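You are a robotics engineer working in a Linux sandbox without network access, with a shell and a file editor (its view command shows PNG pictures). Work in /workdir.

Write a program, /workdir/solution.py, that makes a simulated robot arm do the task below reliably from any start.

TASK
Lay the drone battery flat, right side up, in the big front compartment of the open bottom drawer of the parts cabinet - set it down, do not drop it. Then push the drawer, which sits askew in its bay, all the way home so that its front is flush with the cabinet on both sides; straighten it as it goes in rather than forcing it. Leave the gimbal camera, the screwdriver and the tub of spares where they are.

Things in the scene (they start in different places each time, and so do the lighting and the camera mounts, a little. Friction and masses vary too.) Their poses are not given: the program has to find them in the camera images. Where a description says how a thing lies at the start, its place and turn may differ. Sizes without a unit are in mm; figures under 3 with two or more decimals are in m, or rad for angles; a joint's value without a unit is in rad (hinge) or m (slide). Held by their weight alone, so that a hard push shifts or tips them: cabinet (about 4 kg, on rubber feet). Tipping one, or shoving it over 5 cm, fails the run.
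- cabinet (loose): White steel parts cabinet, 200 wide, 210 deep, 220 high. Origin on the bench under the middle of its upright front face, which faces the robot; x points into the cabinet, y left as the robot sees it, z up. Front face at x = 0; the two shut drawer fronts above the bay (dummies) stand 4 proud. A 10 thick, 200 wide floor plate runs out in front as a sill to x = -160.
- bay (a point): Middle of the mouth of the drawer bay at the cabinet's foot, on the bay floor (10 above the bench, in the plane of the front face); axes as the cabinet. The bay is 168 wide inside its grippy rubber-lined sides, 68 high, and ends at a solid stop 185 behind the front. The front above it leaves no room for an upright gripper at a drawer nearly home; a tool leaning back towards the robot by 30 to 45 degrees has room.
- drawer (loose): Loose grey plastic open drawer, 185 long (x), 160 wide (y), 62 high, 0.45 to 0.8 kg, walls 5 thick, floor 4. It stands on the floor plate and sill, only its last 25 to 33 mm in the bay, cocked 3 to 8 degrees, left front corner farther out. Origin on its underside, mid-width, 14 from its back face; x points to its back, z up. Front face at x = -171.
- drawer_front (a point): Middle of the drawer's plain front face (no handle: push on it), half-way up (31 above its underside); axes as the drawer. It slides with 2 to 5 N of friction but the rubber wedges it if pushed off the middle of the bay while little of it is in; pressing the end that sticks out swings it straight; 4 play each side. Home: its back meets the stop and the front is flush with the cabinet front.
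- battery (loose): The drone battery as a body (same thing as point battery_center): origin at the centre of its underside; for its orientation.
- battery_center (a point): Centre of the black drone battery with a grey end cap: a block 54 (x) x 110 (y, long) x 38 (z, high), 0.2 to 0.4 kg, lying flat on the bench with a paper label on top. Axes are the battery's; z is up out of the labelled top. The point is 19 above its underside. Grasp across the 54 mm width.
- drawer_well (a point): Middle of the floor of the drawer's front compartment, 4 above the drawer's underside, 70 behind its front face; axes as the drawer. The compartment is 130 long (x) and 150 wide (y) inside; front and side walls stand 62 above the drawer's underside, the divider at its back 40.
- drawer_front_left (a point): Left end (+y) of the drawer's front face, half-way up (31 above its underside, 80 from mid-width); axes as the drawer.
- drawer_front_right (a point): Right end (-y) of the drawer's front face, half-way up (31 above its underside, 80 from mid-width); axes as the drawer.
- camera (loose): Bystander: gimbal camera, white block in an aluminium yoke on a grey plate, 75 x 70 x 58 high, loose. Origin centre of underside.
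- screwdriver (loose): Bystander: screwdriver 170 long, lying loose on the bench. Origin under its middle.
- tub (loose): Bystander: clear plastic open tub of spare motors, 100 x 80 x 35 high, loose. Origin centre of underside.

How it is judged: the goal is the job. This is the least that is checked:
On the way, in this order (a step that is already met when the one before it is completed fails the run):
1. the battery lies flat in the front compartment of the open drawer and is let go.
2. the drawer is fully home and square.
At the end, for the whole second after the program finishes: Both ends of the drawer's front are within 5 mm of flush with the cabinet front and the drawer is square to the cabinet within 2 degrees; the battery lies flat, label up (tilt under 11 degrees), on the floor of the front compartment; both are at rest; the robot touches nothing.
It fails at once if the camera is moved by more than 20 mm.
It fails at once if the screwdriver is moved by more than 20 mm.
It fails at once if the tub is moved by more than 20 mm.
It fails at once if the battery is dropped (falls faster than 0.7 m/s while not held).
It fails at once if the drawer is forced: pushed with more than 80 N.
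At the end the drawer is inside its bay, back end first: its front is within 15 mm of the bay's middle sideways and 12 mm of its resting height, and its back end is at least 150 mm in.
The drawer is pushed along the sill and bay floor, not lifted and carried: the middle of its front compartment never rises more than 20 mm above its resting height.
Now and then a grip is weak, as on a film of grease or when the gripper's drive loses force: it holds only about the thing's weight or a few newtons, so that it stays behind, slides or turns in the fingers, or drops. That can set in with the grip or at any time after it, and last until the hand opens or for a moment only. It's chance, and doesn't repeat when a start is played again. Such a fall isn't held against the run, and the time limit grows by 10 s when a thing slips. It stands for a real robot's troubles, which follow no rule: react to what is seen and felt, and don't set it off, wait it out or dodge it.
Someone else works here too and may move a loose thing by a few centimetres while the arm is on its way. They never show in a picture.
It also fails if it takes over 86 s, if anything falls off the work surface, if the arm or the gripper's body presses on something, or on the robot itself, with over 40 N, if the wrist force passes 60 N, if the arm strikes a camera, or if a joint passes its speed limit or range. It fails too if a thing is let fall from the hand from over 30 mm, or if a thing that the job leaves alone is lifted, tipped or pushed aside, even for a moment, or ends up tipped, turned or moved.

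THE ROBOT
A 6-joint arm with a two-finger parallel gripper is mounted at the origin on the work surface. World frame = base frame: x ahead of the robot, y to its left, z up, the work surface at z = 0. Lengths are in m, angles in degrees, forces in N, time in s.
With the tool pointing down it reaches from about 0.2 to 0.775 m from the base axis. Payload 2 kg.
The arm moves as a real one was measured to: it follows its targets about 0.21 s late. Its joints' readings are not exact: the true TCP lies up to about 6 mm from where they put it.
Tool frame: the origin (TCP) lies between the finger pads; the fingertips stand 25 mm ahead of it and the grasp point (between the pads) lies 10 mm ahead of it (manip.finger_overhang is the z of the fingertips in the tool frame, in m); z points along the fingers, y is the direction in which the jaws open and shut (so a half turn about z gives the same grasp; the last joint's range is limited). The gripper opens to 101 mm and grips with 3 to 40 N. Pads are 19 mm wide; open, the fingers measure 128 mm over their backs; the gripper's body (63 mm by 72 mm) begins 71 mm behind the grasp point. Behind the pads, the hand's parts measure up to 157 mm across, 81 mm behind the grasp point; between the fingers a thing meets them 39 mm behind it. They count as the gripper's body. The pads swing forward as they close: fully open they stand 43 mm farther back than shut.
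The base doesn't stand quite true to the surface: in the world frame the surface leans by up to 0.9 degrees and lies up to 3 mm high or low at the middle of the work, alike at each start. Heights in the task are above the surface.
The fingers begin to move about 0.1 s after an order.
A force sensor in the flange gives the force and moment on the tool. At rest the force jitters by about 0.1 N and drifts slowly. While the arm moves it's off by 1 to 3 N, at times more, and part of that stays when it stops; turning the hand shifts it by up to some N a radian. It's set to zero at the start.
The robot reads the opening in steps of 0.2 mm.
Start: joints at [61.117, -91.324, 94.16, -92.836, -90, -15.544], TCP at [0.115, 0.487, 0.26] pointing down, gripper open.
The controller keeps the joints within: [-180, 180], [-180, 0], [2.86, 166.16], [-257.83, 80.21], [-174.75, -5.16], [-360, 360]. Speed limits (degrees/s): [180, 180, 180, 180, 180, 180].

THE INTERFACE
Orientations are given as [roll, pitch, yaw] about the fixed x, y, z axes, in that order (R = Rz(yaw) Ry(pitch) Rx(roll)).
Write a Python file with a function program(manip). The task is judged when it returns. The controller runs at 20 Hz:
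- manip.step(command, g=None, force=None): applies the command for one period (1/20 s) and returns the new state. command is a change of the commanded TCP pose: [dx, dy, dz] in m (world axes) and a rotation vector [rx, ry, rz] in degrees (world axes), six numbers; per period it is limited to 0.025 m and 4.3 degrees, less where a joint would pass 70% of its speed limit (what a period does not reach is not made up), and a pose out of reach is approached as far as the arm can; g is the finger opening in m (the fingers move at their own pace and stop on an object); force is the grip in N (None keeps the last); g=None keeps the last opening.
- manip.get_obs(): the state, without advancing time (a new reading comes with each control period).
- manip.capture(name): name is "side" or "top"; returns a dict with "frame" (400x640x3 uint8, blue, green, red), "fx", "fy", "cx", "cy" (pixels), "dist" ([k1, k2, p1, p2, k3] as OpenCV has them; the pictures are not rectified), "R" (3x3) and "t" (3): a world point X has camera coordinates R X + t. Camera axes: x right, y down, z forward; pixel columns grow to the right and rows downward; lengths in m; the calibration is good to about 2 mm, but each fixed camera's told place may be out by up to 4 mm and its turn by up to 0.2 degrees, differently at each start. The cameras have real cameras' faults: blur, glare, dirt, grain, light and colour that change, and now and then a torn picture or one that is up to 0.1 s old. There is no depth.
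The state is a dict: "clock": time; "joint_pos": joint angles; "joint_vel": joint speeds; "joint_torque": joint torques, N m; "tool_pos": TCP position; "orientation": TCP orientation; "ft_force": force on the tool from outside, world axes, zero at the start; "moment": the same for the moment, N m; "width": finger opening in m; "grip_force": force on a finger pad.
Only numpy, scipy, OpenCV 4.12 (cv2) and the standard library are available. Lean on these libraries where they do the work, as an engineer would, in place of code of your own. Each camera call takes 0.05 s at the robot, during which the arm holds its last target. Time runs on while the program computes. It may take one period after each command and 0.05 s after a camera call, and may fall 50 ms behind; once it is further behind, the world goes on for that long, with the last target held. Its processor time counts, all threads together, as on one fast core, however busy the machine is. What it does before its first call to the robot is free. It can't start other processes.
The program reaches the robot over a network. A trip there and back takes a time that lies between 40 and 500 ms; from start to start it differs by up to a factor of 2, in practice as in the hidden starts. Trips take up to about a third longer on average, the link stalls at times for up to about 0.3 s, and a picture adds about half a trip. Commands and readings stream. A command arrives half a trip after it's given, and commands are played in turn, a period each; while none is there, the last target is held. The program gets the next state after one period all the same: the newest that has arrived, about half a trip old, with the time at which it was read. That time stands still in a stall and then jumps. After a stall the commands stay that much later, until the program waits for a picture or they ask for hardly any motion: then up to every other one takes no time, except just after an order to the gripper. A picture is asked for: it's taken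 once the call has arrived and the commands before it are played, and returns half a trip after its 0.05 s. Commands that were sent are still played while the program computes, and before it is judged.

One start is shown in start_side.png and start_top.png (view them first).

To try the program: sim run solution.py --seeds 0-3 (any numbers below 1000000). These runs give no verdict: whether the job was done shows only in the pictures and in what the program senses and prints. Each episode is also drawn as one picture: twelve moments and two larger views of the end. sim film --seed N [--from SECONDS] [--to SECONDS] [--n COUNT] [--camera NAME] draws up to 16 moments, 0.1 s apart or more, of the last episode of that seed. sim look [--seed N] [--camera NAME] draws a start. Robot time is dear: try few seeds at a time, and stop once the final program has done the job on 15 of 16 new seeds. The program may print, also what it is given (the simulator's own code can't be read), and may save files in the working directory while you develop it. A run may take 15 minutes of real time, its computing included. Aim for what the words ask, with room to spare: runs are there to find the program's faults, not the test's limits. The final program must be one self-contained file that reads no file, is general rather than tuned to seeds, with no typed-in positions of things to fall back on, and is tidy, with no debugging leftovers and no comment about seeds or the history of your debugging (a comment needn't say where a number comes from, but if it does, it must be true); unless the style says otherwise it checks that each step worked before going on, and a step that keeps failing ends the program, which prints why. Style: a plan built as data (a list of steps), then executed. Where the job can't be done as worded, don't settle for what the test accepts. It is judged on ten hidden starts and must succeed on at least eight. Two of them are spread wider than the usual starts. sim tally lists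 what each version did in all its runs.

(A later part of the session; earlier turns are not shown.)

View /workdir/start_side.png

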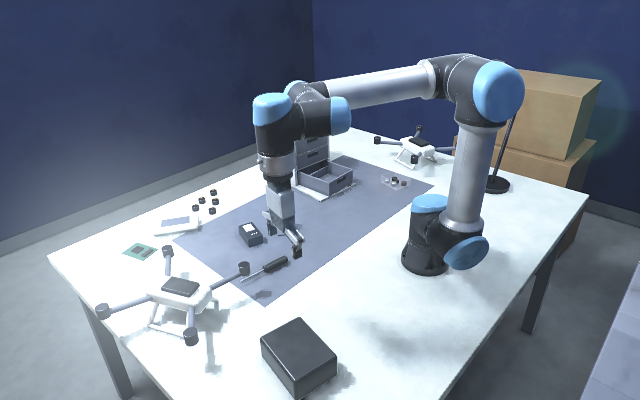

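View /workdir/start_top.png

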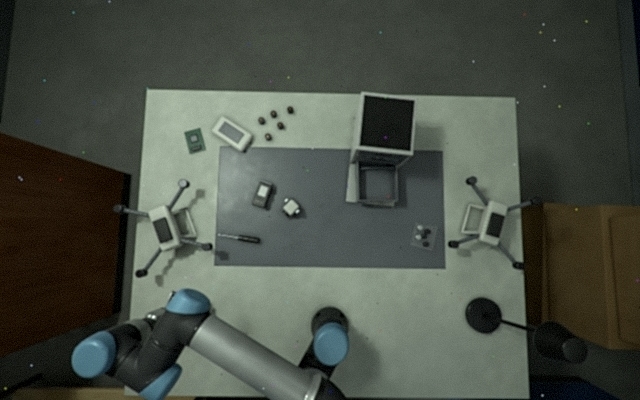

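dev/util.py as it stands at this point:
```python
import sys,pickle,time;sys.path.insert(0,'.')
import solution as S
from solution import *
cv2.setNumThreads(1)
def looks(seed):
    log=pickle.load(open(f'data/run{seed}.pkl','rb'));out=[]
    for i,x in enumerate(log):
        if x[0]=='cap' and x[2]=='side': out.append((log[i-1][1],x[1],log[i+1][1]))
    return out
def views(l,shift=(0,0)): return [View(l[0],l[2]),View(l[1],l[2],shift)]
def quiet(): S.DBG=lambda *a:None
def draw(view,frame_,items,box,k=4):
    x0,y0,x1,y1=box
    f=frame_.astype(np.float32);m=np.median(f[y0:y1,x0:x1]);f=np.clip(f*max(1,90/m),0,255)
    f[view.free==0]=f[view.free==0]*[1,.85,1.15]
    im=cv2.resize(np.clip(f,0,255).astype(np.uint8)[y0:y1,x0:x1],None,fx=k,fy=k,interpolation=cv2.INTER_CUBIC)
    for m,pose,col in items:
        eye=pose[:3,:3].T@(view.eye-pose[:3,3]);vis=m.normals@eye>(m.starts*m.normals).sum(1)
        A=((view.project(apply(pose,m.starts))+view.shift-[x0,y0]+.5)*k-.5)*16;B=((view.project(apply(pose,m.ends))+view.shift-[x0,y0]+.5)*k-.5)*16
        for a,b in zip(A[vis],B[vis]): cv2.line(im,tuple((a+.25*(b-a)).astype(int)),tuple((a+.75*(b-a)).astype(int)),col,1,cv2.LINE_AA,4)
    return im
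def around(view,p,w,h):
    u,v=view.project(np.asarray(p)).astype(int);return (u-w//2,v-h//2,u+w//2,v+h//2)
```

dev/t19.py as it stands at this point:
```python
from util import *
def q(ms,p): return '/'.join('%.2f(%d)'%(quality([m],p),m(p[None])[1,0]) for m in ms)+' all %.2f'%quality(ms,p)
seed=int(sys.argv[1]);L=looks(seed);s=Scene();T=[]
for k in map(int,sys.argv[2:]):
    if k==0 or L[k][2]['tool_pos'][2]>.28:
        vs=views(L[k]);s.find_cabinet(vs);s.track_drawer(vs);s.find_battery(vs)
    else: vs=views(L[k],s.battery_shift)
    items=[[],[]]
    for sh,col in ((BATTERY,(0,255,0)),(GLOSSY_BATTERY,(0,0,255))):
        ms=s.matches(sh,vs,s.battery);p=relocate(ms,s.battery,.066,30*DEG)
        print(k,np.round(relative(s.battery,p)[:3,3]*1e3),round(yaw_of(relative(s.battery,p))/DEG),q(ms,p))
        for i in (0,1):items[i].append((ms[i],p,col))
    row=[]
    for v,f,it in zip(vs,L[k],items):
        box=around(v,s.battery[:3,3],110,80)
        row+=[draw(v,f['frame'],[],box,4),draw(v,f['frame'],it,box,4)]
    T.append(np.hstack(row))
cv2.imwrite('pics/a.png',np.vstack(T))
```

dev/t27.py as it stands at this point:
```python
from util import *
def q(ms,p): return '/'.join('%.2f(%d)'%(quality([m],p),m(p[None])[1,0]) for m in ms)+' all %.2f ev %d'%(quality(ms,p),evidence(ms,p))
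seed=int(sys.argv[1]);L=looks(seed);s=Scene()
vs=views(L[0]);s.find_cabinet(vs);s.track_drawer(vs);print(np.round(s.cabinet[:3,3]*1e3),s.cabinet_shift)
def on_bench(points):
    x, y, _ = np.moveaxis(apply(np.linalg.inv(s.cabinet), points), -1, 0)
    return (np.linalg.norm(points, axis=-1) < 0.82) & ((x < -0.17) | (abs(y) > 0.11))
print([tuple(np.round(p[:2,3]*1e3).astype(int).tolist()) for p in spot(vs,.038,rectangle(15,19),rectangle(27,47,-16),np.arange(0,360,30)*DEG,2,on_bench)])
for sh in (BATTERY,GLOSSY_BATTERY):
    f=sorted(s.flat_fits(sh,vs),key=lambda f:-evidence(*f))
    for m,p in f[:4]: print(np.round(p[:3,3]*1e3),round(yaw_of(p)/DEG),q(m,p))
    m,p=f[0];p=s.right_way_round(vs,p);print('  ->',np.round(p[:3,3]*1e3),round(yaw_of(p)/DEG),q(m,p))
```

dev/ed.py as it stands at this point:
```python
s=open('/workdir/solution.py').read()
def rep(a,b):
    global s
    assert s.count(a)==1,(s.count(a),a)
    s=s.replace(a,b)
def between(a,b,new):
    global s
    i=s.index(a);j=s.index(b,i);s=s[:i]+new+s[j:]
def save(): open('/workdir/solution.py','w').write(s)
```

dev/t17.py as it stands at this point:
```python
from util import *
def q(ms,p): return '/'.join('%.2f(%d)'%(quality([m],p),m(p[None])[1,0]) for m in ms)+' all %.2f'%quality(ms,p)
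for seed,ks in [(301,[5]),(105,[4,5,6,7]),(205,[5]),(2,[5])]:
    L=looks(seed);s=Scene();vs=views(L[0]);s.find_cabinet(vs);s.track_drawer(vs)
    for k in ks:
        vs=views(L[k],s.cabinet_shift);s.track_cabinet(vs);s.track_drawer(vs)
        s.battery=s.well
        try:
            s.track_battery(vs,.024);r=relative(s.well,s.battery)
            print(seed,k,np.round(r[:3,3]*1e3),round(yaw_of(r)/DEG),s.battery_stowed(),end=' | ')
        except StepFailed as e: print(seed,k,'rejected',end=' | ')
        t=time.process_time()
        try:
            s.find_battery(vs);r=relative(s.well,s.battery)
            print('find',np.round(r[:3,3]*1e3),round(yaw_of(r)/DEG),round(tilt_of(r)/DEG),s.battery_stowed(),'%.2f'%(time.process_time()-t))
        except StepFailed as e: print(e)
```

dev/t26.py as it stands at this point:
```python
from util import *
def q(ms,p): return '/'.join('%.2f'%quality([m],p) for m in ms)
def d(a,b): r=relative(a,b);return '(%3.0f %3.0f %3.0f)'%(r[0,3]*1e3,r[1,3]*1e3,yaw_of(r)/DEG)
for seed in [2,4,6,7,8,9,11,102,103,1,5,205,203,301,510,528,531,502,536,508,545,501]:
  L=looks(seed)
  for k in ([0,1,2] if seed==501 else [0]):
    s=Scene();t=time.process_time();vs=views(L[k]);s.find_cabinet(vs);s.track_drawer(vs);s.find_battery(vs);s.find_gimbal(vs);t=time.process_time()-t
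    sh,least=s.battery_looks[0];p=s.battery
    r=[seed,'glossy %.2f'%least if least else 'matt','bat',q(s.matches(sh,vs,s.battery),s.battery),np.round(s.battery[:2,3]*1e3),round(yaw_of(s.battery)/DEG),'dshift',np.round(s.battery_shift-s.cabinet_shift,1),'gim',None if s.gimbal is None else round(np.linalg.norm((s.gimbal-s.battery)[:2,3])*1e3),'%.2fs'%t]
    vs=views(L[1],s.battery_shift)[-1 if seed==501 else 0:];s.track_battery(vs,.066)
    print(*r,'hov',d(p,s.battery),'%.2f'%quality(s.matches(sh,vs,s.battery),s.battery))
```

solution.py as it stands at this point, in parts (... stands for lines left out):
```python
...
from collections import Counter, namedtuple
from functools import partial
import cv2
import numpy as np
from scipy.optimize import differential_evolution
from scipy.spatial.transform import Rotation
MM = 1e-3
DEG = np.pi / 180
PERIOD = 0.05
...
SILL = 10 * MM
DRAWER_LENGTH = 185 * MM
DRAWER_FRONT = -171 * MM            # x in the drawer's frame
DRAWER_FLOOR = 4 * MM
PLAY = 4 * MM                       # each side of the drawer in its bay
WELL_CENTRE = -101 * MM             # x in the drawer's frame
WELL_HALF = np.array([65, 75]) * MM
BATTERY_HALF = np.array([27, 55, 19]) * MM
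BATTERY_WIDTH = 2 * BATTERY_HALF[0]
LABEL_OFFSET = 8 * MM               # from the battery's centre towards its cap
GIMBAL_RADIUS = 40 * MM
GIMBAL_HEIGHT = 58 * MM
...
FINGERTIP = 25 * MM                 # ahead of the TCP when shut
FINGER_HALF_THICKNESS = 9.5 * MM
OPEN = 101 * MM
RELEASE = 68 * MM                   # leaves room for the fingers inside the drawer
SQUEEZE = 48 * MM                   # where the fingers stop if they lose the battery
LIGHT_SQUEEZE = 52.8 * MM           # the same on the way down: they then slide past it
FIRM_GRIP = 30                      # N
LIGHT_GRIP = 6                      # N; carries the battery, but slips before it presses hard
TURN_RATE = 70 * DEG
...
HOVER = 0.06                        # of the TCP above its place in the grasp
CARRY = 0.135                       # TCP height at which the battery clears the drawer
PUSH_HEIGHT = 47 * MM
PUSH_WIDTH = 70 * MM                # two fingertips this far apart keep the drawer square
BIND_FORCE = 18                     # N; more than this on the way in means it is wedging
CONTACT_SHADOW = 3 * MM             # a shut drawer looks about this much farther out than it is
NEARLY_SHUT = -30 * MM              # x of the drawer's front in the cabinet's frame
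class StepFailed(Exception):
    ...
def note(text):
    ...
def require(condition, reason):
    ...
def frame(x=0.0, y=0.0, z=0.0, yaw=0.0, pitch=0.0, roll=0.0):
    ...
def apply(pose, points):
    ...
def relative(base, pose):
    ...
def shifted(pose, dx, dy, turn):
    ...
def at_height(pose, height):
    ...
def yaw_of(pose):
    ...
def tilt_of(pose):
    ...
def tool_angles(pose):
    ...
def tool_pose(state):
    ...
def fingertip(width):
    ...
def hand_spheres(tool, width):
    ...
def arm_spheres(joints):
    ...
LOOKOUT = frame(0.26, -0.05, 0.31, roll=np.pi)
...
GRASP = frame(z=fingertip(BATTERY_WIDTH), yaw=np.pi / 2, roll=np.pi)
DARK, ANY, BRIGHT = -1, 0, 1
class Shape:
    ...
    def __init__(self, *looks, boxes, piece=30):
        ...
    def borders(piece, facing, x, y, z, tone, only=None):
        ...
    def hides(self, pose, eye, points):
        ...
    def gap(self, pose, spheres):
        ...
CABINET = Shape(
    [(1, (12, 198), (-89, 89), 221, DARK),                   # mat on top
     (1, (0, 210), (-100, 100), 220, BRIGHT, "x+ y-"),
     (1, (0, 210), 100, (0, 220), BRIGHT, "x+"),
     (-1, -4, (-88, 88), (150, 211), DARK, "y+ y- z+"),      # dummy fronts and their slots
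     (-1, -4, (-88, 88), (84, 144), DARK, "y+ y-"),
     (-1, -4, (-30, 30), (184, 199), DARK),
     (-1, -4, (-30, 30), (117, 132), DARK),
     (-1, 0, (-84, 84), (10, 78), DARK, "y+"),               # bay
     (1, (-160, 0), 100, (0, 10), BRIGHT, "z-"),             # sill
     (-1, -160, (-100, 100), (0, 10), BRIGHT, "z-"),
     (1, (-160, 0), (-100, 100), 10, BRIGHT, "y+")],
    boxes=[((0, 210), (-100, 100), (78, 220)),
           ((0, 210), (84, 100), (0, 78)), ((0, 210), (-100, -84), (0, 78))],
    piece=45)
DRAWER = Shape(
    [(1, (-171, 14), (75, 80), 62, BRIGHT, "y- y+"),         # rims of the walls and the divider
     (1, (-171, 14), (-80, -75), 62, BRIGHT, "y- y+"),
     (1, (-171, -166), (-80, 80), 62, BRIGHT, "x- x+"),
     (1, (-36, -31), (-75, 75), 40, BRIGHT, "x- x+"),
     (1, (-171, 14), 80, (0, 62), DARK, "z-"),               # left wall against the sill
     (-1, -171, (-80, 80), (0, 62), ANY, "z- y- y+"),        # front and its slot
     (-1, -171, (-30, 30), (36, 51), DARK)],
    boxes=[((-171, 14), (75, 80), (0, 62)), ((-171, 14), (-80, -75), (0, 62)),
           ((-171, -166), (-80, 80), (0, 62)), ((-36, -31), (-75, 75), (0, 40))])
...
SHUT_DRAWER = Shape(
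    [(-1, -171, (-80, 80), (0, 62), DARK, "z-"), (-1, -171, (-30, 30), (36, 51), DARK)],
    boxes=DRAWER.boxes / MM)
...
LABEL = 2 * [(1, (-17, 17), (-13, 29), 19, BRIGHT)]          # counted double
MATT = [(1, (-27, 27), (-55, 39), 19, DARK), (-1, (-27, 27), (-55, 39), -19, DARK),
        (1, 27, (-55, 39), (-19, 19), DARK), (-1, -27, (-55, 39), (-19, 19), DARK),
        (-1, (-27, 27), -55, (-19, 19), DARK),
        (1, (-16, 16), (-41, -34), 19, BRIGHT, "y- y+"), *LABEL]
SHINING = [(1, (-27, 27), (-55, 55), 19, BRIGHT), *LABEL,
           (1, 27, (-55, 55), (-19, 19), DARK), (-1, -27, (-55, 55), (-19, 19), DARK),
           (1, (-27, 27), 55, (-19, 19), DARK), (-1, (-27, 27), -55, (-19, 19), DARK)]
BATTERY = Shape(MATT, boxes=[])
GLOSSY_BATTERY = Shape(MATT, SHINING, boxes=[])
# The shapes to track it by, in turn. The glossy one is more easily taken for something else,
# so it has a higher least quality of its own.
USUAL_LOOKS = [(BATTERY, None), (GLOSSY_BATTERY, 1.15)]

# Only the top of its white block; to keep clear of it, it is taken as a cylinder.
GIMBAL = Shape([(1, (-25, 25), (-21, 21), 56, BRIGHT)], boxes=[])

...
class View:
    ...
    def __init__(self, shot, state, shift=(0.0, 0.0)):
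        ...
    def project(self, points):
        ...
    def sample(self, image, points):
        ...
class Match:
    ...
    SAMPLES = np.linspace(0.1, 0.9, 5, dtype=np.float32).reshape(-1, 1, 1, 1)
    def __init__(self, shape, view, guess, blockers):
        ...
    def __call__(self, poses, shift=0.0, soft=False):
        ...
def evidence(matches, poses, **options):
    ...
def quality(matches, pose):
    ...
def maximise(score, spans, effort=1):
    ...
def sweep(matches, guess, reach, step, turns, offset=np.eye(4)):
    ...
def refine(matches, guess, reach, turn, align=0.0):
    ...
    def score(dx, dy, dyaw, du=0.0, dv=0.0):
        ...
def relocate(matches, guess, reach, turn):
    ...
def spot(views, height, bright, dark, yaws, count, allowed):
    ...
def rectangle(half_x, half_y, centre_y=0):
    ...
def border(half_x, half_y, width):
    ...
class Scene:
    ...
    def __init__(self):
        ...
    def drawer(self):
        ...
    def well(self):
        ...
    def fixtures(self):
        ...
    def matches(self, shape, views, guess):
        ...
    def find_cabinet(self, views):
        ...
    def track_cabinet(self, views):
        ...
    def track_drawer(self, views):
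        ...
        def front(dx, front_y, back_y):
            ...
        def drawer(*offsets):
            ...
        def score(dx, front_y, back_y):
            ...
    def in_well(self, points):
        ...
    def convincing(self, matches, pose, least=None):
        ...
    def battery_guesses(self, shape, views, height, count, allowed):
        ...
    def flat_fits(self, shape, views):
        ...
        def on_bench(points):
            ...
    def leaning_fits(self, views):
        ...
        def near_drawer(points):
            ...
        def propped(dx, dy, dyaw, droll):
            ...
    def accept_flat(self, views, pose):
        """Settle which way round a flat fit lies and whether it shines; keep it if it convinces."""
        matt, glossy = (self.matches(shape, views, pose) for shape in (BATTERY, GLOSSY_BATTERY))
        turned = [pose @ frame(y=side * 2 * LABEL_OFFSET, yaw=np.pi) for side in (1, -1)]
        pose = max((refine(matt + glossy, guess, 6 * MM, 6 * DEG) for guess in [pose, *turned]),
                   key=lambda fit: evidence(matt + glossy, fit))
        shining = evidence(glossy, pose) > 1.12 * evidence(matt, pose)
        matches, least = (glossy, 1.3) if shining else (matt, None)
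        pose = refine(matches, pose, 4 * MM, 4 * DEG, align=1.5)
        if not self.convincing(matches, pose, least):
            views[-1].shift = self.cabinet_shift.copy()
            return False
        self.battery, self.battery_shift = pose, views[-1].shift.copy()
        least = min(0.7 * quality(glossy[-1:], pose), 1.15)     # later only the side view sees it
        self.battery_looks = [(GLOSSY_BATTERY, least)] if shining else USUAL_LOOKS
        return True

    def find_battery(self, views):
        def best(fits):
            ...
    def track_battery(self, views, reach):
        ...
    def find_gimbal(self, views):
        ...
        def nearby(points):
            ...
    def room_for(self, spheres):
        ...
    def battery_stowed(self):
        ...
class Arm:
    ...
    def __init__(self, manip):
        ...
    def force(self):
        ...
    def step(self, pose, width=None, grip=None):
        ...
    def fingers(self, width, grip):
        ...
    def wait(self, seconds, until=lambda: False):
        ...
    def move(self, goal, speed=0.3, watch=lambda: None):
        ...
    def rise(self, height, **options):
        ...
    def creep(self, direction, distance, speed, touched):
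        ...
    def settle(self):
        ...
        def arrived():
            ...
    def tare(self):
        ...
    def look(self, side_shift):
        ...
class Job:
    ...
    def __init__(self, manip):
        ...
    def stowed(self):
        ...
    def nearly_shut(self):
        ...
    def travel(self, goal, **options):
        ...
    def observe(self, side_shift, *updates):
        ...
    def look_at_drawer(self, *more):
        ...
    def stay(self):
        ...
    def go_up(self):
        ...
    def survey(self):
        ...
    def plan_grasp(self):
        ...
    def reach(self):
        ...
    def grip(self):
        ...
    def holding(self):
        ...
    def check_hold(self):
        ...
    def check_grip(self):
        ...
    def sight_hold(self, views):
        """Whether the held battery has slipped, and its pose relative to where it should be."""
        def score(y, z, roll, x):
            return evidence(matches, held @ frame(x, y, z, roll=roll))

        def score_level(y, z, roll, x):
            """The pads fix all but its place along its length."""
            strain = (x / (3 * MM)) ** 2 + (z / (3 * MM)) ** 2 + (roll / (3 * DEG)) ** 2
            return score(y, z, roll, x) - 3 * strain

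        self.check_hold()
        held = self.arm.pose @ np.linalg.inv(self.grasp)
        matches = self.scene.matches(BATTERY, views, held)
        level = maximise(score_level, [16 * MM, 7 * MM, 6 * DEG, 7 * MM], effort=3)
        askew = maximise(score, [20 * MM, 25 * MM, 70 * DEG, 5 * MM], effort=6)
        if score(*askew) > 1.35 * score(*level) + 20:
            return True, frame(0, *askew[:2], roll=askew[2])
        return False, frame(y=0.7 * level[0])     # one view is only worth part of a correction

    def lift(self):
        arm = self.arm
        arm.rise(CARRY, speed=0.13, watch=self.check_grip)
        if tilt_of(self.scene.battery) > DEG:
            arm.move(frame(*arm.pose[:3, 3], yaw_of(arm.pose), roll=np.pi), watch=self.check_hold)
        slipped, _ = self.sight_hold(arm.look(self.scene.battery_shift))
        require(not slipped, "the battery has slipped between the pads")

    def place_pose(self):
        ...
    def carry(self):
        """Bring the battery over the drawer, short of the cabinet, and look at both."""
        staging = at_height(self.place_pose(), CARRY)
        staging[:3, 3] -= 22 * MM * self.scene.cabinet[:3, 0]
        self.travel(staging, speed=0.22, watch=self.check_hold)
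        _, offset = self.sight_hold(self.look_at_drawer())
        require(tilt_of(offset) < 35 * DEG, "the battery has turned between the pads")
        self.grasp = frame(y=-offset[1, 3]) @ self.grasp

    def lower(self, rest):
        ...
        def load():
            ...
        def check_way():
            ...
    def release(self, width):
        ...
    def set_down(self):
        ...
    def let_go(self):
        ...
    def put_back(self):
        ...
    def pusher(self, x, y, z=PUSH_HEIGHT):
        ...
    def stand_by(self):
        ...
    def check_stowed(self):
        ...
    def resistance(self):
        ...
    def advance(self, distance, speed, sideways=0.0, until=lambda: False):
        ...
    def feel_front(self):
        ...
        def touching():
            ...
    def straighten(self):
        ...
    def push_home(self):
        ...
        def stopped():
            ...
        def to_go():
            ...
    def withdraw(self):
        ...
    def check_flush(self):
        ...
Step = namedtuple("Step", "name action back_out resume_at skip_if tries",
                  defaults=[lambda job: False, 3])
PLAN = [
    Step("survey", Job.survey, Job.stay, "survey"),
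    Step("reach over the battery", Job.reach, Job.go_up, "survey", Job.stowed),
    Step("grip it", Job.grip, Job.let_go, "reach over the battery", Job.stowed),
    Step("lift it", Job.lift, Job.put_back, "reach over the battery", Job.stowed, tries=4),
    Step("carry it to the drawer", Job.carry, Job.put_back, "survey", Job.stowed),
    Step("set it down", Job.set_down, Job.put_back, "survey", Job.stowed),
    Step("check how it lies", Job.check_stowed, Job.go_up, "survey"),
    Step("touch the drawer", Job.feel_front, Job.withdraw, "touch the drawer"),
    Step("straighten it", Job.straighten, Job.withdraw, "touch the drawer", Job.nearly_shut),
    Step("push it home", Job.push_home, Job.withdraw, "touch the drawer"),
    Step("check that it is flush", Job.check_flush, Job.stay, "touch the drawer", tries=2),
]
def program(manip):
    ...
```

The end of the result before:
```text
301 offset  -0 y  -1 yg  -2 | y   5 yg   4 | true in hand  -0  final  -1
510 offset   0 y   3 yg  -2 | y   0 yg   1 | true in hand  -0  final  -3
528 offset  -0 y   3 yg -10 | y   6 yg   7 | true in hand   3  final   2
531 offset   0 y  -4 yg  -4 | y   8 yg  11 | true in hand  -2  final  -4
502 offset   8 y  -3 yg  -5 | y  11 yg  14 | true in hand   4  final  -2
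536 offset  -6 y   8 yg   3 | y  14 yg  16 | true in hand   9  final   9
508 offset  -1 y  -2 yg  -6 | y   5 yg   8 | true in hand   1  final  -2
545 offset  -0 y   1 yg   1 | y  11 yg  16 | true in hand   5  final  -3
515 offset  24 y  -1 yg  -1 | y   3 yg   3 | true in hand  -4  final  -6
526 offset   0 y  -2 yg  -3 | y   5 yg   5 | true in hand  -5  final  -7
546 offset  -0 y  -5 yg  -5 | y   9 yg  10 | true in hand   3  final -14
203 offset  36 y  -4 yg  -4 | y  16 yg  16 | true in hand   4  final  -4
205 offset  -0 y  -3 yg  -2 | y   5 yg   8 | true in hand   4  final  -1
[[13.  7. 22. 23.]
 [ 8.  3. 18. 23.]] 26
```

```bash
cd /workdir && cat > dev/t30.py <<'E'
from util import *
seed=int(sys.argv[1]);L=looks(seed);s=Scene();vs=views(L[0]);s.find_cabinet(vs);T=[]
log=pickle.load(open(f'data/run{seed}.pkl','rb'))
st=[x[1] for x in log if x[0]=='step' and abs(x[1]['width']-.054)<.004 and x[1]['tool_pos'][1]<.05];low=tool_pose(min(st,key=lambda x:x['tool_pos'][2]))
for k in map(int,sys.argv[2:]):
    vs=views(L[k],s.cabinet_shift);s.track_cabinet(vs);s.track_drawer(vs);ms=s.matches(DRAWER,vs,s.drawer)
    print(k,np.round(s.cabinet[:2,3]*1e3,1),round(yaw_of(s.cabinet)/DEG,1),np.round(s.front[:2,3]*1e3,1),round(yaw_of(s.front)/DEG,1),[round(quality([m],s.drawer),2) for m in ms],'tool in well',np.round(relative(s.well,low)[:2,3]*1e3))
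    row=[]
    for v,f,m in zip(vs,L[k],ms):
        box=around(v,s.well[:3,3],110,90)
        row+=[draw(v,f['frame'],[],box,4),draw(v,f['frame'],[(m,s.drawer,(0,255,0))],box,4)]
    T.append(np.hstack(row))
cv2.imwrite('pics/a.png',np.vstack(T))
E
python3 dev/t30.py 546 0 3 4
```

View /workdir/pics/a.png

```text
0 [ 653.6 -225.9] -1.6 [-154.5  -14.5] 4.8 [np.float64(0.59), np.float64(1.19)] tool in well [  1. -15.]
3 [ 653.9 -225.7] -1.7 [-156.3  -27. ] 7.5 [np.float64(0.8), np.float64(1.23)] tool in well [ 3. -6.]
4 [ 653.9 -225.7] -1.7 [-154.5  -11.5] 3.9 [np.float64(0.68), np.float64(1.0)] tool in well [  0. -17.]
```

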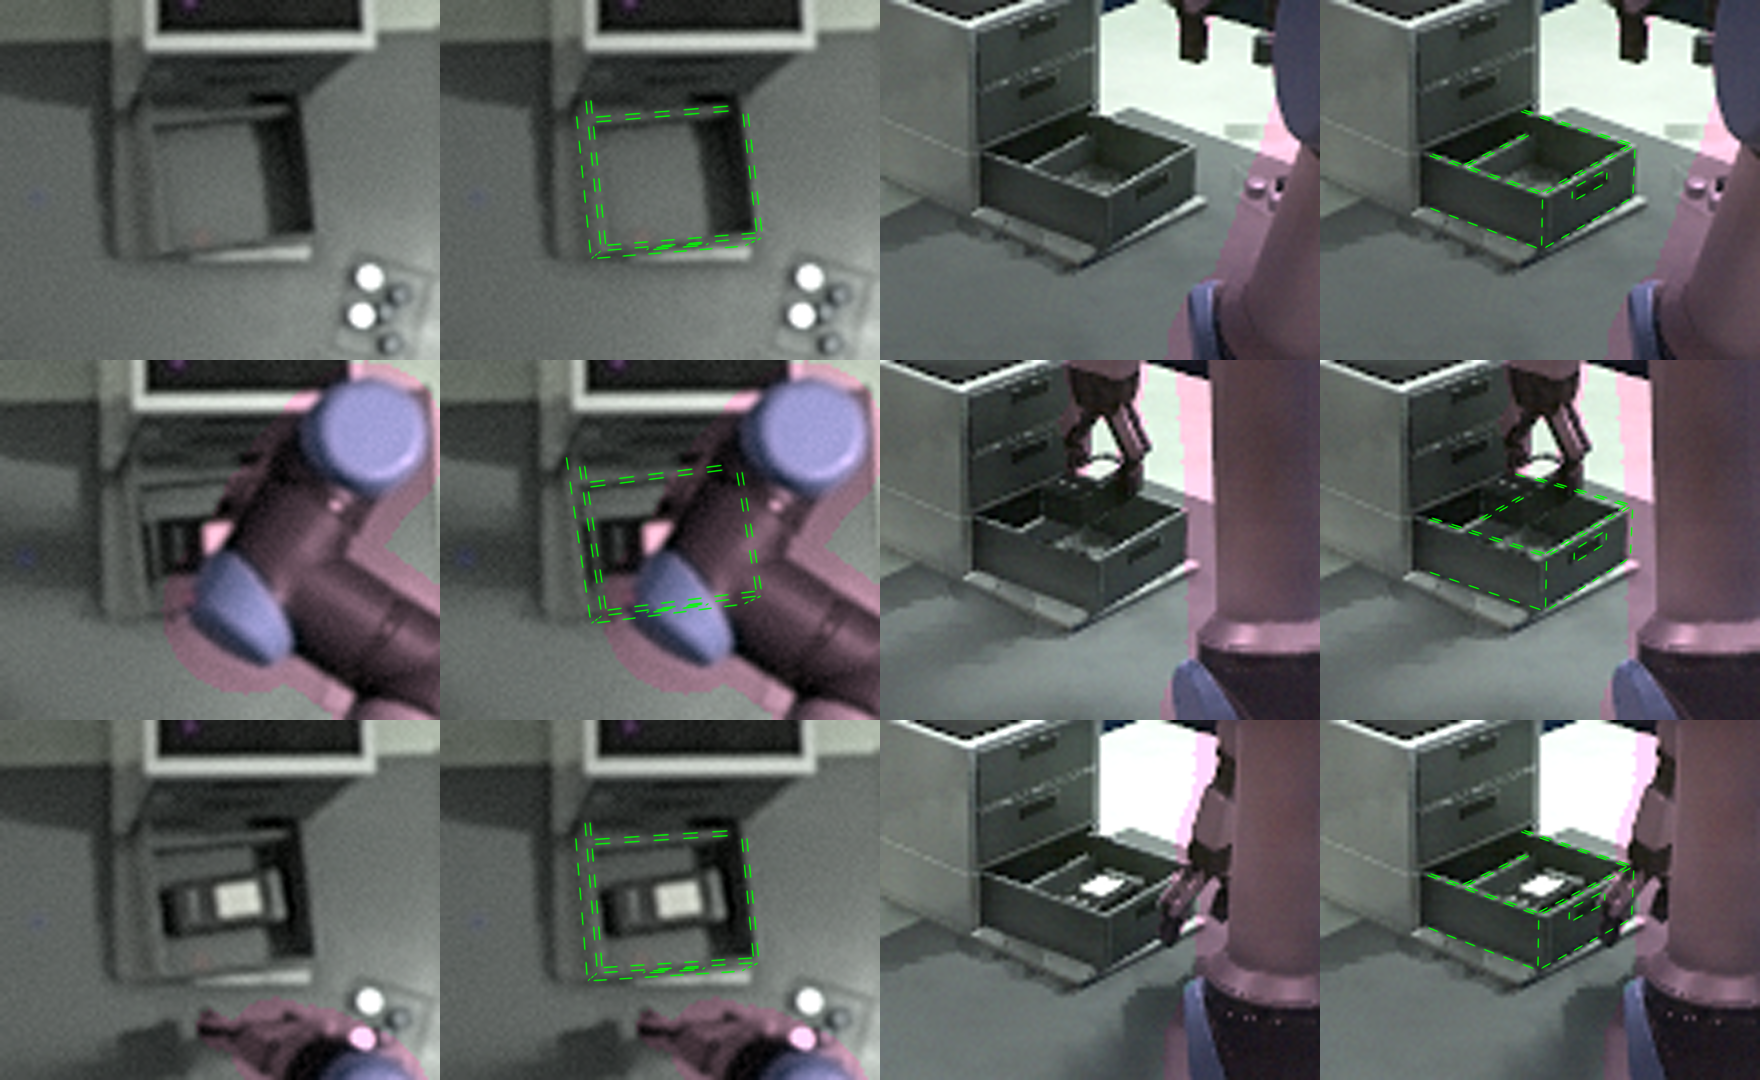

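```bash
cd /workdir && cat > dev/t31.py <<'E'
from util import *
for seed in [2,4,6,7,8,9,11,102,103,205,203,301,510,528,531,502,536,508,545,515,526,546]:
    L=looks(seed);s=Scene();vs=views(L[0]);s.find_cabinet(vs);s.track_drawer(vs);f0=s.front;r=['%6.1f %5.1f %4.1f'%(*f0[:2,3]*1e3,yaw_of(f0)/DEG)]
    k=max(i for i,l in enumerate(L) if l[2]['grip_force']>15 and abs(l[2]['width']-.054)<.003)
    for k in (k,k+1):
        vs=views(L[k],s.cabinet_shift);s.track_cabinet(vs);s.front=f0;d0=s.drawer;s.track_drawer(vs);ms=s.matches(DRAWER,vs,s.drawer)
        r+=['d %4.1f %5.1f %4.1f ev %3d vs %3d'%(*(s.front-f0)[:2,3]*1e3,(yaw_of(s.front)-yaw_of(f0))/DEG,evidence(ms,s.drawer),evidence(ms,d0))]
    print('%3d'%seed,' | '.join(r))
E
python3 dev/t31.py; python3 dev/t19.py 546 0 1; python3 dev/t27.py 546
```

View /workdir/pics/a.png

```text
  2 -156.2 -10.4  4.0 | d -3.2   0.3 -0.9 ev 532 vs 486 | d -0.7   0.2 -0.3 ev 670 vs 668
  4 -160.4 -12.1  3.0 | d  0.8   2.2  0.4 ev 454 vs 379 | d  1.1   4.2 -0.4 ev 479 vs 426
  6 -159.7 -12.4  4.1 | d -2.1   5.0 -1.3 ev 478 vs 456 | d  2.7   3.0 -0.4 ev 615 vs 434
  7 -160.4 -18.9  6.1 | d -1.3   0.9  0.1 ev 549 vs 521 | d -0.8   0.3  0.5 ev 712 vs 681
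  8 -157.7 -17.0  4.8 | d -3.3   7.0 -1.7 ev 376 vs 327 | d -1.8   3.4 -0.7 ev 676 vs 650
  9 -154.8 -21.3  7.6 | d -3.2   0.8 -0.4 ev 470 vs 434 | d  0.0  -0.0  0.1 ev 590 vs 587
 11 -163.0 -12.2  3.2 | d -1.6   3.5 -0.0 ev 493 vs 439 | d  2.0  -3.7  1.1 ev 588 vs 549
102 -156.3 -17.4  5.2 | d -0.4   2.3 -0.3 ev 459 vs 440 | d -0.5  -1.2  0.8 ev 596 vs 584
103 -158.5 -16.5  5.5 | d -0.5   5.2 -1.7 ev 397 vs 391 | d  1.2   2.2 -0.4 ev 487 vs 469
205 -161.6  -4.0  1.6 | d  0.3  -1.5  0.3 ev 335 vs 331 | d -1.2   0.2  0.1 ev 564 vs 544
203 -159.6 -18.9  5.4 | d  0.3   2.7 -0.1 ev 394 vs 381 | d -0.4  -0.5 -0.1 ev 616 vs 597
301 -157.2  -7.1  2.9 | d -1.1   3.9 -1.3 ev 405 vs 374 | d -0.7   0.5 -0.0 ev 568 vs 552
510 -160.6 -23.5  6.8 | d -0.5  -5.1  2.6 ev 415 vs 387 | d  0.0   0.2 -0.1 ev 644 vs 643
528 -156.2 -15.3  5.0 | d -2.6   3.6 -0.9 ev 483 vs 457 | d -0.8  -0.1  0.2 ev 540 vs 527
531 -160.6  -8.6  3.8 | d  0.9   1.7 -0.5 ev 359 vs 352 | d -0.5  -1.8 -0.2 ev 492 vs 494
502 -157.3 -21.8  6.9 | d -1.6   1.0 -0.0 ev 442 vs 413 | d -0.1   0.3  0.4 ev 717 vs 705
536 -158.4 -16.9  5.7 | d -0.8  10.3 -2.6 ev 282 vs 189 | d -0.4   3.6 -1.0 ev 560 vs 536
508 -157.5 -17.2  5.2 | d  2.5   3.9 -0.9 ev 321 vs 288 | d -0.0   2.8 -0.8 ev 501 vs 481
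545 -156.5 -10.7  4.1 | d -2.1   0.3 -0.5 ev 461 vs 445 | d -0.1  -0.3 -0.0 ev 612 vs 614
515 -159.1 -12.2  4.3 | d -1.1   2.2 -0.3 ev 387 vs 368 | d -1.0   2.0 -0.5 ev 511 vs 493
526 -158.7 -18.6  5.5 | d  0.5   3.6 -0.6 ev 367 vs 327 | d  0.7   1.3 -0.5 ev 490 vs 477
546 -154.5 -14.5  4.8 | d -1.8 -12.5  2.7 ev 467 vs 334 | d  0.2   2.9 -1.0 ev 566 vs 549
0 [0. 0. 0.] 0 1.49(240)/1.47(237) all 1.48
0 [0. 0. 0.] 0 1.49(240)/1.47(237) all 1.48
1 [-0.  0.  0.] 0 0.00(0)/1.43(237) all 1.43
1 [6. 2. 0.] 2 0.00(0)/1.56(227) all 1.56
[ 654. -226.    0.] [-2.02249807  0.41742982]
[(592, 316), (632, 216), (200, -8), (688, -388)]
[591. 319.  19.] -117 1.47(240)/1.40(237) all 1.43 ev 686
[601. 313.  19.] 64 1.73(209)/1.46(184) all 1.60 ev 632
[627. 217.  19.] 173 0.73(208)/0.60(241) all 0.66 ev 297
[500. 656.  19.] -152 0.27(216)/0.55(329) all 0.44 ev 239
Traceback (most recent call last):
  File "/workdir/dev/t27.py", line 12, in <module>
    m,p=f[0];p=s.right_way_round(vs,p);print('  ->',np.round(p[:3,3]*1e3),round(yaw_of(p)/DEG),q(m,p))
               ^^^^^^^^^^^^^^^^^
AttributeError: 'Scene' object has no attribute 'right_way_round'
```

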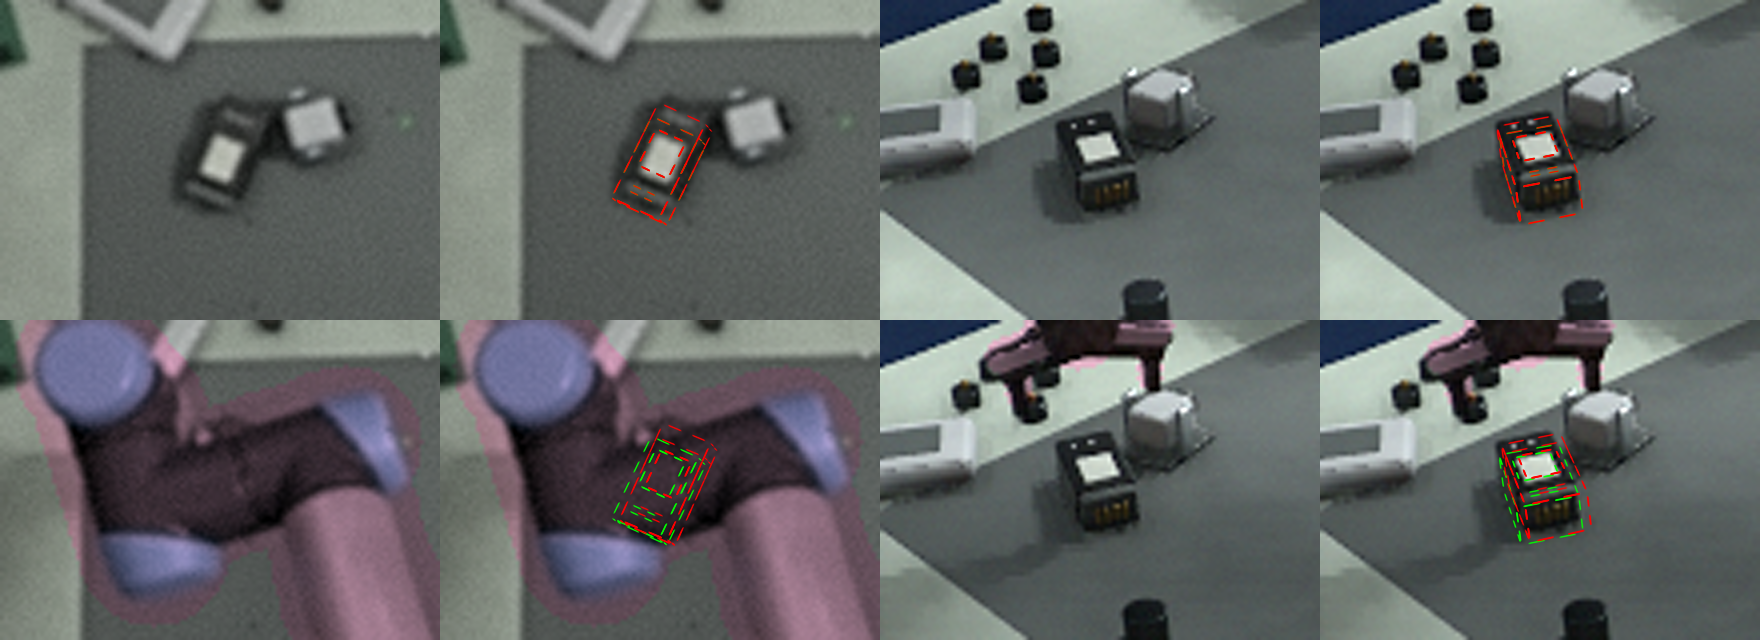

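```bash
cd /workdir && cat > dev/t32.py <<'E'
from util import *
V={'none':[],'endD':[(1,(-27,27),55,(-19,19),DARK,"x- x+ z-")],'endA':[(1,(-27,27),55,(-19,19),ANY,"x- x+ z-")],
'end4':[(1,(-27,27),55,(-19,19),DARK)],
'capD':[(1,(-27,27),55,(-19,19),DARK),(1,27,(39,55),(-19,19),DARK,"y+ z- z+"),(-1,-27,(39,55),(-19,19),DARK,"y+ z- z+")]}
V={k:(Shape(MATT+v,boxes=[]),Shape(MATT+v,SHINING,boxes=[])) for k,v in V.items()}
print('   ',*['%-27s'%k for k in V]);R={k:[] for k in V}
for seed in [2,4,6,7,8,9,11,102,103,205,203,301,510,528,531,502,536,508,545,515,526,546]:
    log=pickle.load(open(f'data/run{seed}.pkl','rb'))
    L=looks(seed);s=Scene();vs=views(L[0]);s.find_cabinet(vs);s.track_drawer(vs);s.find_battery(vs);vs0=views(L[0],s.cabinet_shift)
    p=s.battery@frame(y=.016,yaw=np.pi) if seed==546 else s.battery
    ks=[i for i,l in enumerate(L) if l[2]['grip_force']>15 and abs(l[2]['width']-.054)<.003]
    st=[x[1] for x in log if x[0]=='step' and abs(x[1]['width']-.054)<.004 and x[1]['tool_pos'][1]<.05];low=tool_pose(min(st,key=lambda x:x['tool_pos'][2]))
    vs=views(L[ks[-1]+1],s.cabinet_shift);s.track_cabinet(vs);s.track_drawer(vs);s.battery=s.well@frame(yaw=np.pi*(seed==546));s.battery_looks=USUAL_LOOKS;s.track_battery(vs,.024);vs1=vs;stow=s.battery
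    g=max((GRASP,GRASP@frame(yaw=np.pi)),key=lambda g:relative(s.battery@g,low)[0,0]);g=frame(y=relative(s.battery,low)[1,3])@g
    vs=views(L[ks[-1]],s.cabinet_shift);held=tool_pose(L[ks[-1]][2])@np.linalg.inv(g);out=[]
    for k,(a,b) in V.items():
        ms=s.matches(a,vs0,p)+s.matches(b,vs0,p)
        e=[evidence(ms,refine(ms,p@t,.006,6*DEG)) for t in (np.eye(4),frame(y=.016,yaw=np.pi),frame(y=-.016,yaw=np.pi))]
        qq=quality(ms[:2],refine(ms[:2],p,.004,4*DEG,0))
        m1=s.matches(a,vs1,stow);q1=quality(m1[1:],refine(m1,stow,.006,6*DEG))
        ms=s.matches(a,vs,held)
        sl=lambda y,z,r,x:evidence(ms,held@frame(x,y,z,roll=r))-3*((x/.003)**2+(z/.003)**2+(r/3/DEG)**2)
        y=maximise(sl,[.016,.007,6*DEG,.007],3)[0]*1e3
        R[k].append((max(e[1:])/e[0],qq,q1,y));out.append('%.2f q%.2f s%5.2f y%4.0f    '%R[k][-1])
    print('%3d'%seed,*out)
for k,r in R.items(): r=np.array(r);print(k,'flip max %.2f mean %.2f'%(r[:,0].max(),r[:,0].mean()),'q min %.2f'%r[:,1].min(),'y %.1f +- %.1f'%(r[:,3].mean(),r[:,3].std()))
E
python3 dev/t32.py
```

```text
    none                        endD                        endA                        end4                        capD                       
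  2 0.86 q1.72 s 1.38 y   5     0.82 q1.63 s 1.40 y  13     0.84 q1.68 s 1.37 y   3     0.82 q1.61 s 1.40 y  11     0.81 q1.61 s 1.40 y  11    
  4 0.77 q1.86 s 1.75 y   3     0.86 q1.75 s 1.76 y   5     0.80 q1.85 s 1.76 y   3     0.87 q1.76 s 1.76 y   3     0.85 q1.72 s 1.77 y   3    
  6 0.80 q1.95 s 1.33 y   2     0.74 q1.93 s 1.35 y  10     0.79 q1.92 s 1.34 y   2     0.76 q1.93 s 1.34 y  10     0.79 q1.81 s 1.34 y  10    
  7 0.87 q1.80 s 1.48 y   5     0.89 q1.71 s 1.36 y  13     0.86 q1.77 s 1.51 y   3     0.87 q1.72 s 1.36 y  12     0.86 q1.71 s 1.37 y  12    
  8 0.82 q1.78 s 1.37 y   0     0.82 q1.78 s 1.39 y   3     0.84 q1.78 s 1.36 y  -0     0.87 q1.78 s 1.38 y   2     0.84 q1.75 s 1.39 y   0    
  9 0.75 q1.84 s 1.76 y   4     0.74 q1.84 s 1.74 y  12     0.81 q1.84 s 1.74 y   4     0.77 q1.84 s 1.74 y  12     0.76 q1.80 s 1.75 y  12    
 11 0.74 q1.90 s 1.64 y  -2     0.81 q1.90 s 1.64 y   2     0.79 q1.85 s 1.64 y  -3     0.84 q1.90 s 1.64 y   0     0.82 q1.84 s 1.64 y  -0    
102 0.84 q1.96 s 0.86 y   6     0.83 q1.86 s 0.85 y   4     0.82 q1.91 s 0.86 y   2     0.83 q1.89 s 0.85 y   7     0.84 q1.82 s 0.86 y   6    
103 0.83 q1.80 s 1.48 y   5     0.85 q1.80 s 1.48 y  10     0.85 q1.80 s 1.48 y  10     0.89 q1.80 s 1.49 y   8     0.88 q1.77 s 1.49 y   8    
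205 0.87 q2.03 s 0.94 y   1     0.87 q1.85 s 0.94 y  10     0.83 q1.94 s 0.94 y   1     0.82 q1.87 s 0.94 y   8     0.84 q1.80 s 0.94 y   8    
203 0.77 q1.84 s 1.47 y  12     0.76 q1.78 s 1.49 y  10     0.76 q1.79 s 1.32 y  12     0.79 q1.77 s 1.49 y  11     0.76 q1.72 s 1.49 y  12    
301 0.77 q1.61 s 0.29 y   5     0.82 q1.61 s 0.26 y   2     0.86 q1.61 s 0.27 y   7     0.87 q1.61 s 0.27 y   1     0.84 q1.62 s 0.27 y   1    
510 0.84 q1.48 s 0.01 y   1     0.81 q1.46 s 0.02 y   2     0.85 q1.44 s-0.00 y  -9     0.81 q1.48 s 0.01 y   1     0.82 q1.53 s 0.01 y   0    
528 0.93 q1.38 s 1.33 y   3     0.87 q1.37 s 1.33 y  12     0.85 q1.40 s 1.33 y   1     0.82 q1.41 s 1.33 y   9     0.83 q1.39 s 1.33 y   8    
531 0.94 q1.82 s 1.22 y   9     0.89 q1.77 s 1.19 y  12     0.89 q1.76 s 1.22 y   7     0.85 q1.79 s 1.20 y  12     0.87 q1.72 s 1.18 y  12    
502 0.92 q1.31 s 0.95 y   7     0.85 q1.34 s 0.97 y  13     0.91 q1.32 s 0.95 y   0     0.85 q1.40 s 0.96 y  11     0.88 q1.35 s 0.97 y  11    
536 0.86 q1.42 s 1.06 y   4     0.82 q1.36 s 1.06 y   8     0.80 q1.44 s 1.05 y   3     0.81 q1.30 s 1.11 y   8     0.80 q1.35 s 1.10 y   8    
508 0.86 q1.42 s 0.83 y   5     0.81 q1.40 s 0.72 y   7     0.80 q1.42 s 0.86 y   3     0.76 q1.43 s 0.73 y   8     0.76 q1.42 s 0.71 y   7    
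545 0.79 q1.61 s 1.75 y   5     0.78 q1.61 s 1.78 y  13     0.81 q1.61 s 1.72 y   4     0.81 q1.61 s 1.78 y  12     0.80 q1.59 s 1.79 y  12    
515 0.80 q1.44 s 1.23 y   7     0.81 q1.39 s 1.23 y  13     0.81 q1.41 s 1.24 y   6     0.82 q1.36 s 1.23 y  13     0.81 q1.37 s 1.23 y  14    
526 0.89 q1.80 s 0.86 y  10     0.81 q1.79 s 0.84 y  10     0.82 q1.76 s 0.86 y   4     0.79 q1.74 s 0.84 y  11     0.82 q1.64 s 0.84 y  11    
546 1.07 q1.55 s 1.44 y   0     0.95 q1.52 s 1.44 y   0     0.96 q1.56 s 1.44 y   0     0.91 q1.44 s 1.44 y   0     0.95 q1.36 s 1.43 y   0    
none flip max 1.07 mean 0.84 q min 1.31 y 4.5 +- 3.3
endD flip max 0.95 mean 0.83 q min 1.34 y 8.3 +- 4.3
endA flip max 0.96 mean 0.83 q min 1.32 y 2.9 +- 4.3
end4 flip max 0.91 mean 0.83 q min 1.30 y 7.6 +- 4.3
capD flip max 0.95 mean 0.83 q min 1.35 y 7.6 +- 4.7
```

```bash
cd /workdir/dev && python3 - <<'E'
from ed import *
rep('''GLOSSY_BATTERY = Shape(MATT, SHINING, boxes=[])
''','''CAPPED_BATTERY = Shape([*MATT, (1, (-27, 27), 55, (-19, 19), DARK)], boxes=[])
GLOSSY_BATTERY = Shape(MATT, SHINING, boxes=[])
''')
between('''        matt, glossy = (self.matches(shape''','''        shining = evidence(''','''        matt, capped, glossy = (self.matches(shape, views, pose)
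                                for shape in (BATTERY, CAPPED_BATTERY, GLOSSY_BATTERY))
        turned = [pose @ frame(y=side * 2 * LABEL_OFFSET, yaw=np.pi) for side in (1, -1)]
        pose = max((refine(capped + glossy, guess, 6 * MM, 6 * DEG) for guess in [pose, *turned]),
                   key=lambda fit: evidence(capped + glossy, fit))
''')
between('''        def score(y, z, roll, x):''','''    def lift(self):''','''        def fit(shape, level):
            """Evidence and offset of the best fit. If level, the pads fix all but its y."""
            def score(y, z, roll, x):
                strain = (x / (3 * MM)) ** 2 + (z / (3 * MM)) ** 2 + (roll / (3 * DEG)) ** 2
                return evidence(matches, held @ frame(x, y, z, roll=roll)) - 3 * level * strain

            matches = self.scene.matches(shape, views, held)
            if level:
                y, z, roll, x = maximise(score, [16 * MM, 7 * MM, 6 * DEG, 7 * MM], effort=3)
            else:
                y, z, roll, x = maximise(score, [20 * MM, 25 * MM, 70 * DEG, 5 * MM], effort=6)
            offset = frame(x, y, z, roll=roll)
            return evidence(matches, held @ offset), offset

        self.check_hold()
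        held = self.arm.pose @ np.linalg.inv(self.grasp)
        (level, slid), (askew, turned) = fit(BATTERY, level=True), fit(BATTERY, level=False)
        if askew > 1.35 * level + 20 and askew > fit(GLOSSY_BATTERY, level=True)[0]:
            return True, turned
        return False, frame(y=0.7 * slid[1, 3])     # one view is only worth part of a correction

''')
rep('''        _, offset = self.sight_hold(self.look_at_drawer())
''','''        surveyed = self.scene.front
        _, offset = self.sight_hold(self.look_at_drawer())
        if np.linalg.norm((self.scene.front - surveyed)[:3, 3]) < 15 * MM:
            self.scene.front = surveyed     # not moved, and seen better before the arm hid it
''')
save()
E
cd ..; awk 'length>100' solution.py; sed -i 's/545,501\]/545,515,526,546,501]/; s/(\[0,1,2\] if seed==501 else \[0\])/[0]/; s/\[-1 if seed==501 else 0:\]//' dev/t26.py; python3 dev/t26.py; python3 dev/t17.py
```

```text
2 matt bat 1.62/1.99 [538. 399.] 44 dshift [-0.   0.7] gim 150 1.05s hov (  6 -18  -1) 1.99
4 matt bat 2.00/1.86 [388. 231.] -129 dshift [0.9 0.5] gim None 1.22s hov (  0   1  -1) 1.90
6 matt bat 1.81/2.18 [611. 278.] -6 dshift [-0.5  0.5] gim 171 1.25s hov (  0  -0  -0) 2.21
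7 matt bat 1.93/1.70 [484. 159.] 162 dshift [-0.4  0.1] gim 199 1.21s hov (  0  -0   3) 1.70
8 matt bat 1.85/1.80 [534. 191.] -88 dshift [0.5 0.5] gim None 1.15s hov (-13  10   2) 1.82
9 matt bat 2.09/1.90 [568. 340.] -40 dshift [1.1 0.8] gim 156 1.23s hov ( -8 -21  -1) 1.92
11 matt bat 1.91/1.89 [487. 176.] -154 dshift [-0.   0.2] gim 125 1.12s hov ( -0   2  -3) 1.86
102 matt bat 1.86/2.09 [385. 331.] 16 dshift [0.4 0.3] gim 163 1.15s hov (-22  15   0) 2.01
103 matt bat 1.76/1.90 [517. 190.] -74 dshift [0.5 0.3] gim 197 1.34s hov ( 17  -5  -0) 1.90
1 matt bat 2.00/2.20 [477. 119.] 34 dshift [0.4 0. ] gim None 1.24s hov (  0  -0   1) 2.10
5 matt bat 1.63/1.85 [660. 200.] -31 dshift [0.5 0.6] gim None 1.30s hov (  0   0  -0) 1.83
205 matt bat 2.13/1.97 [426. 140.] 88 dshift [0.2 0.3] gim None 1.37s hov (-22   1   2) 1.87
203 matt bat 1.83/1.86 [558. 355.] -23 dshift [-0.2 -0.3] gim 99 1.19s hov (-21  14  -3) 1.80
301 matt bat 1.61/1.70 [579. 374.] -119 dshift [-0.4  0.7] gim None 1.17s hov (-20  11  -1) 2.10
510 glossy 1.15 bat 2.10/1.78 [524. 118.] 8 dshift [0.9 0. ] gim None 1.27s hov (  1   0   0) 1.81
528 matt bat 0.79/2.16 [607. 387.] 41 dshift [-0.3  0.4] gim None 1.39s hov ( -0  -0  -1) 2.16
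531 matt bat 2.00/1.64 [464. 140.] 39 dshift [0.1 0.3] gim None 1.16s hov ( -1   0  -0) 1.52
502 glossy 1.03 bat 1.82/1.48 [524. 349.] 49 dshift [-1.1  0.7] gim 121 1.33s hov (-14 -14  -0) 1.39
536 glossy 0.98 bat 2.29/1.39 [486. 160.] 131 dshift [-0.6  0.2] gim 151 1.12s hov (-34  -2  -1) 1.65
508 glossy 1.07 bat 2.02/1.52 [677. 185.] 114 dshift [-0.6 -0.7] gim 129 1.17s hov ( 20  26  -1) 1.75
545 matt bat 1.32/1.96 [400. 306.] -59 dshift [0.4 0.7] gim None 1.28s hov (  4  21  -1) 1.90
515 matt bat 1.47/1.51 [602. 269.] -158 dshift [0.1 0.6] gim 99 1.10s hov (  0   0  -0) 1.49
526 matt bat 1.65/2.26 [455. 200.] 104 dshift [0.7 0.8] gim 166 1.29s hov ( 20  20   0) 2.17
546 matt bat 1.71/1.85 [601. 313.] 68 dshift [0.8 0.6] gim 94 1.22s hov ( -0   0   2) 1.79
501 glossy 0.74 bat 2.03/1.06 [461. 211.] -126 dshift [1.2 0.1] gim 167 1.42s hov ( -0   3   1) 1.18
301 5 [ 4. -1. -0.] -4 True | find [ 4. -1. -0.] -4 0 True 2.18
105 4 rejected | find [-1. 32. 28.] -2 35 False 2.53
105 5 rejected | find [-2. 33. 28.] -1 35 False 2.85
105 6 rejected | find [-2. 33. 28.] -2 35 False 2.73
105 7 rejected | find [-1. 33. 28.] -1 34 False 2.59
205 5 [ 6. -1.  0.] 0 True | find [ 6. -1.  0.] 0 0 True 0.79
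2 5 [6. 4. 0.] -2 True | find [9. 6. 0.] 5 0 True 0.67
```

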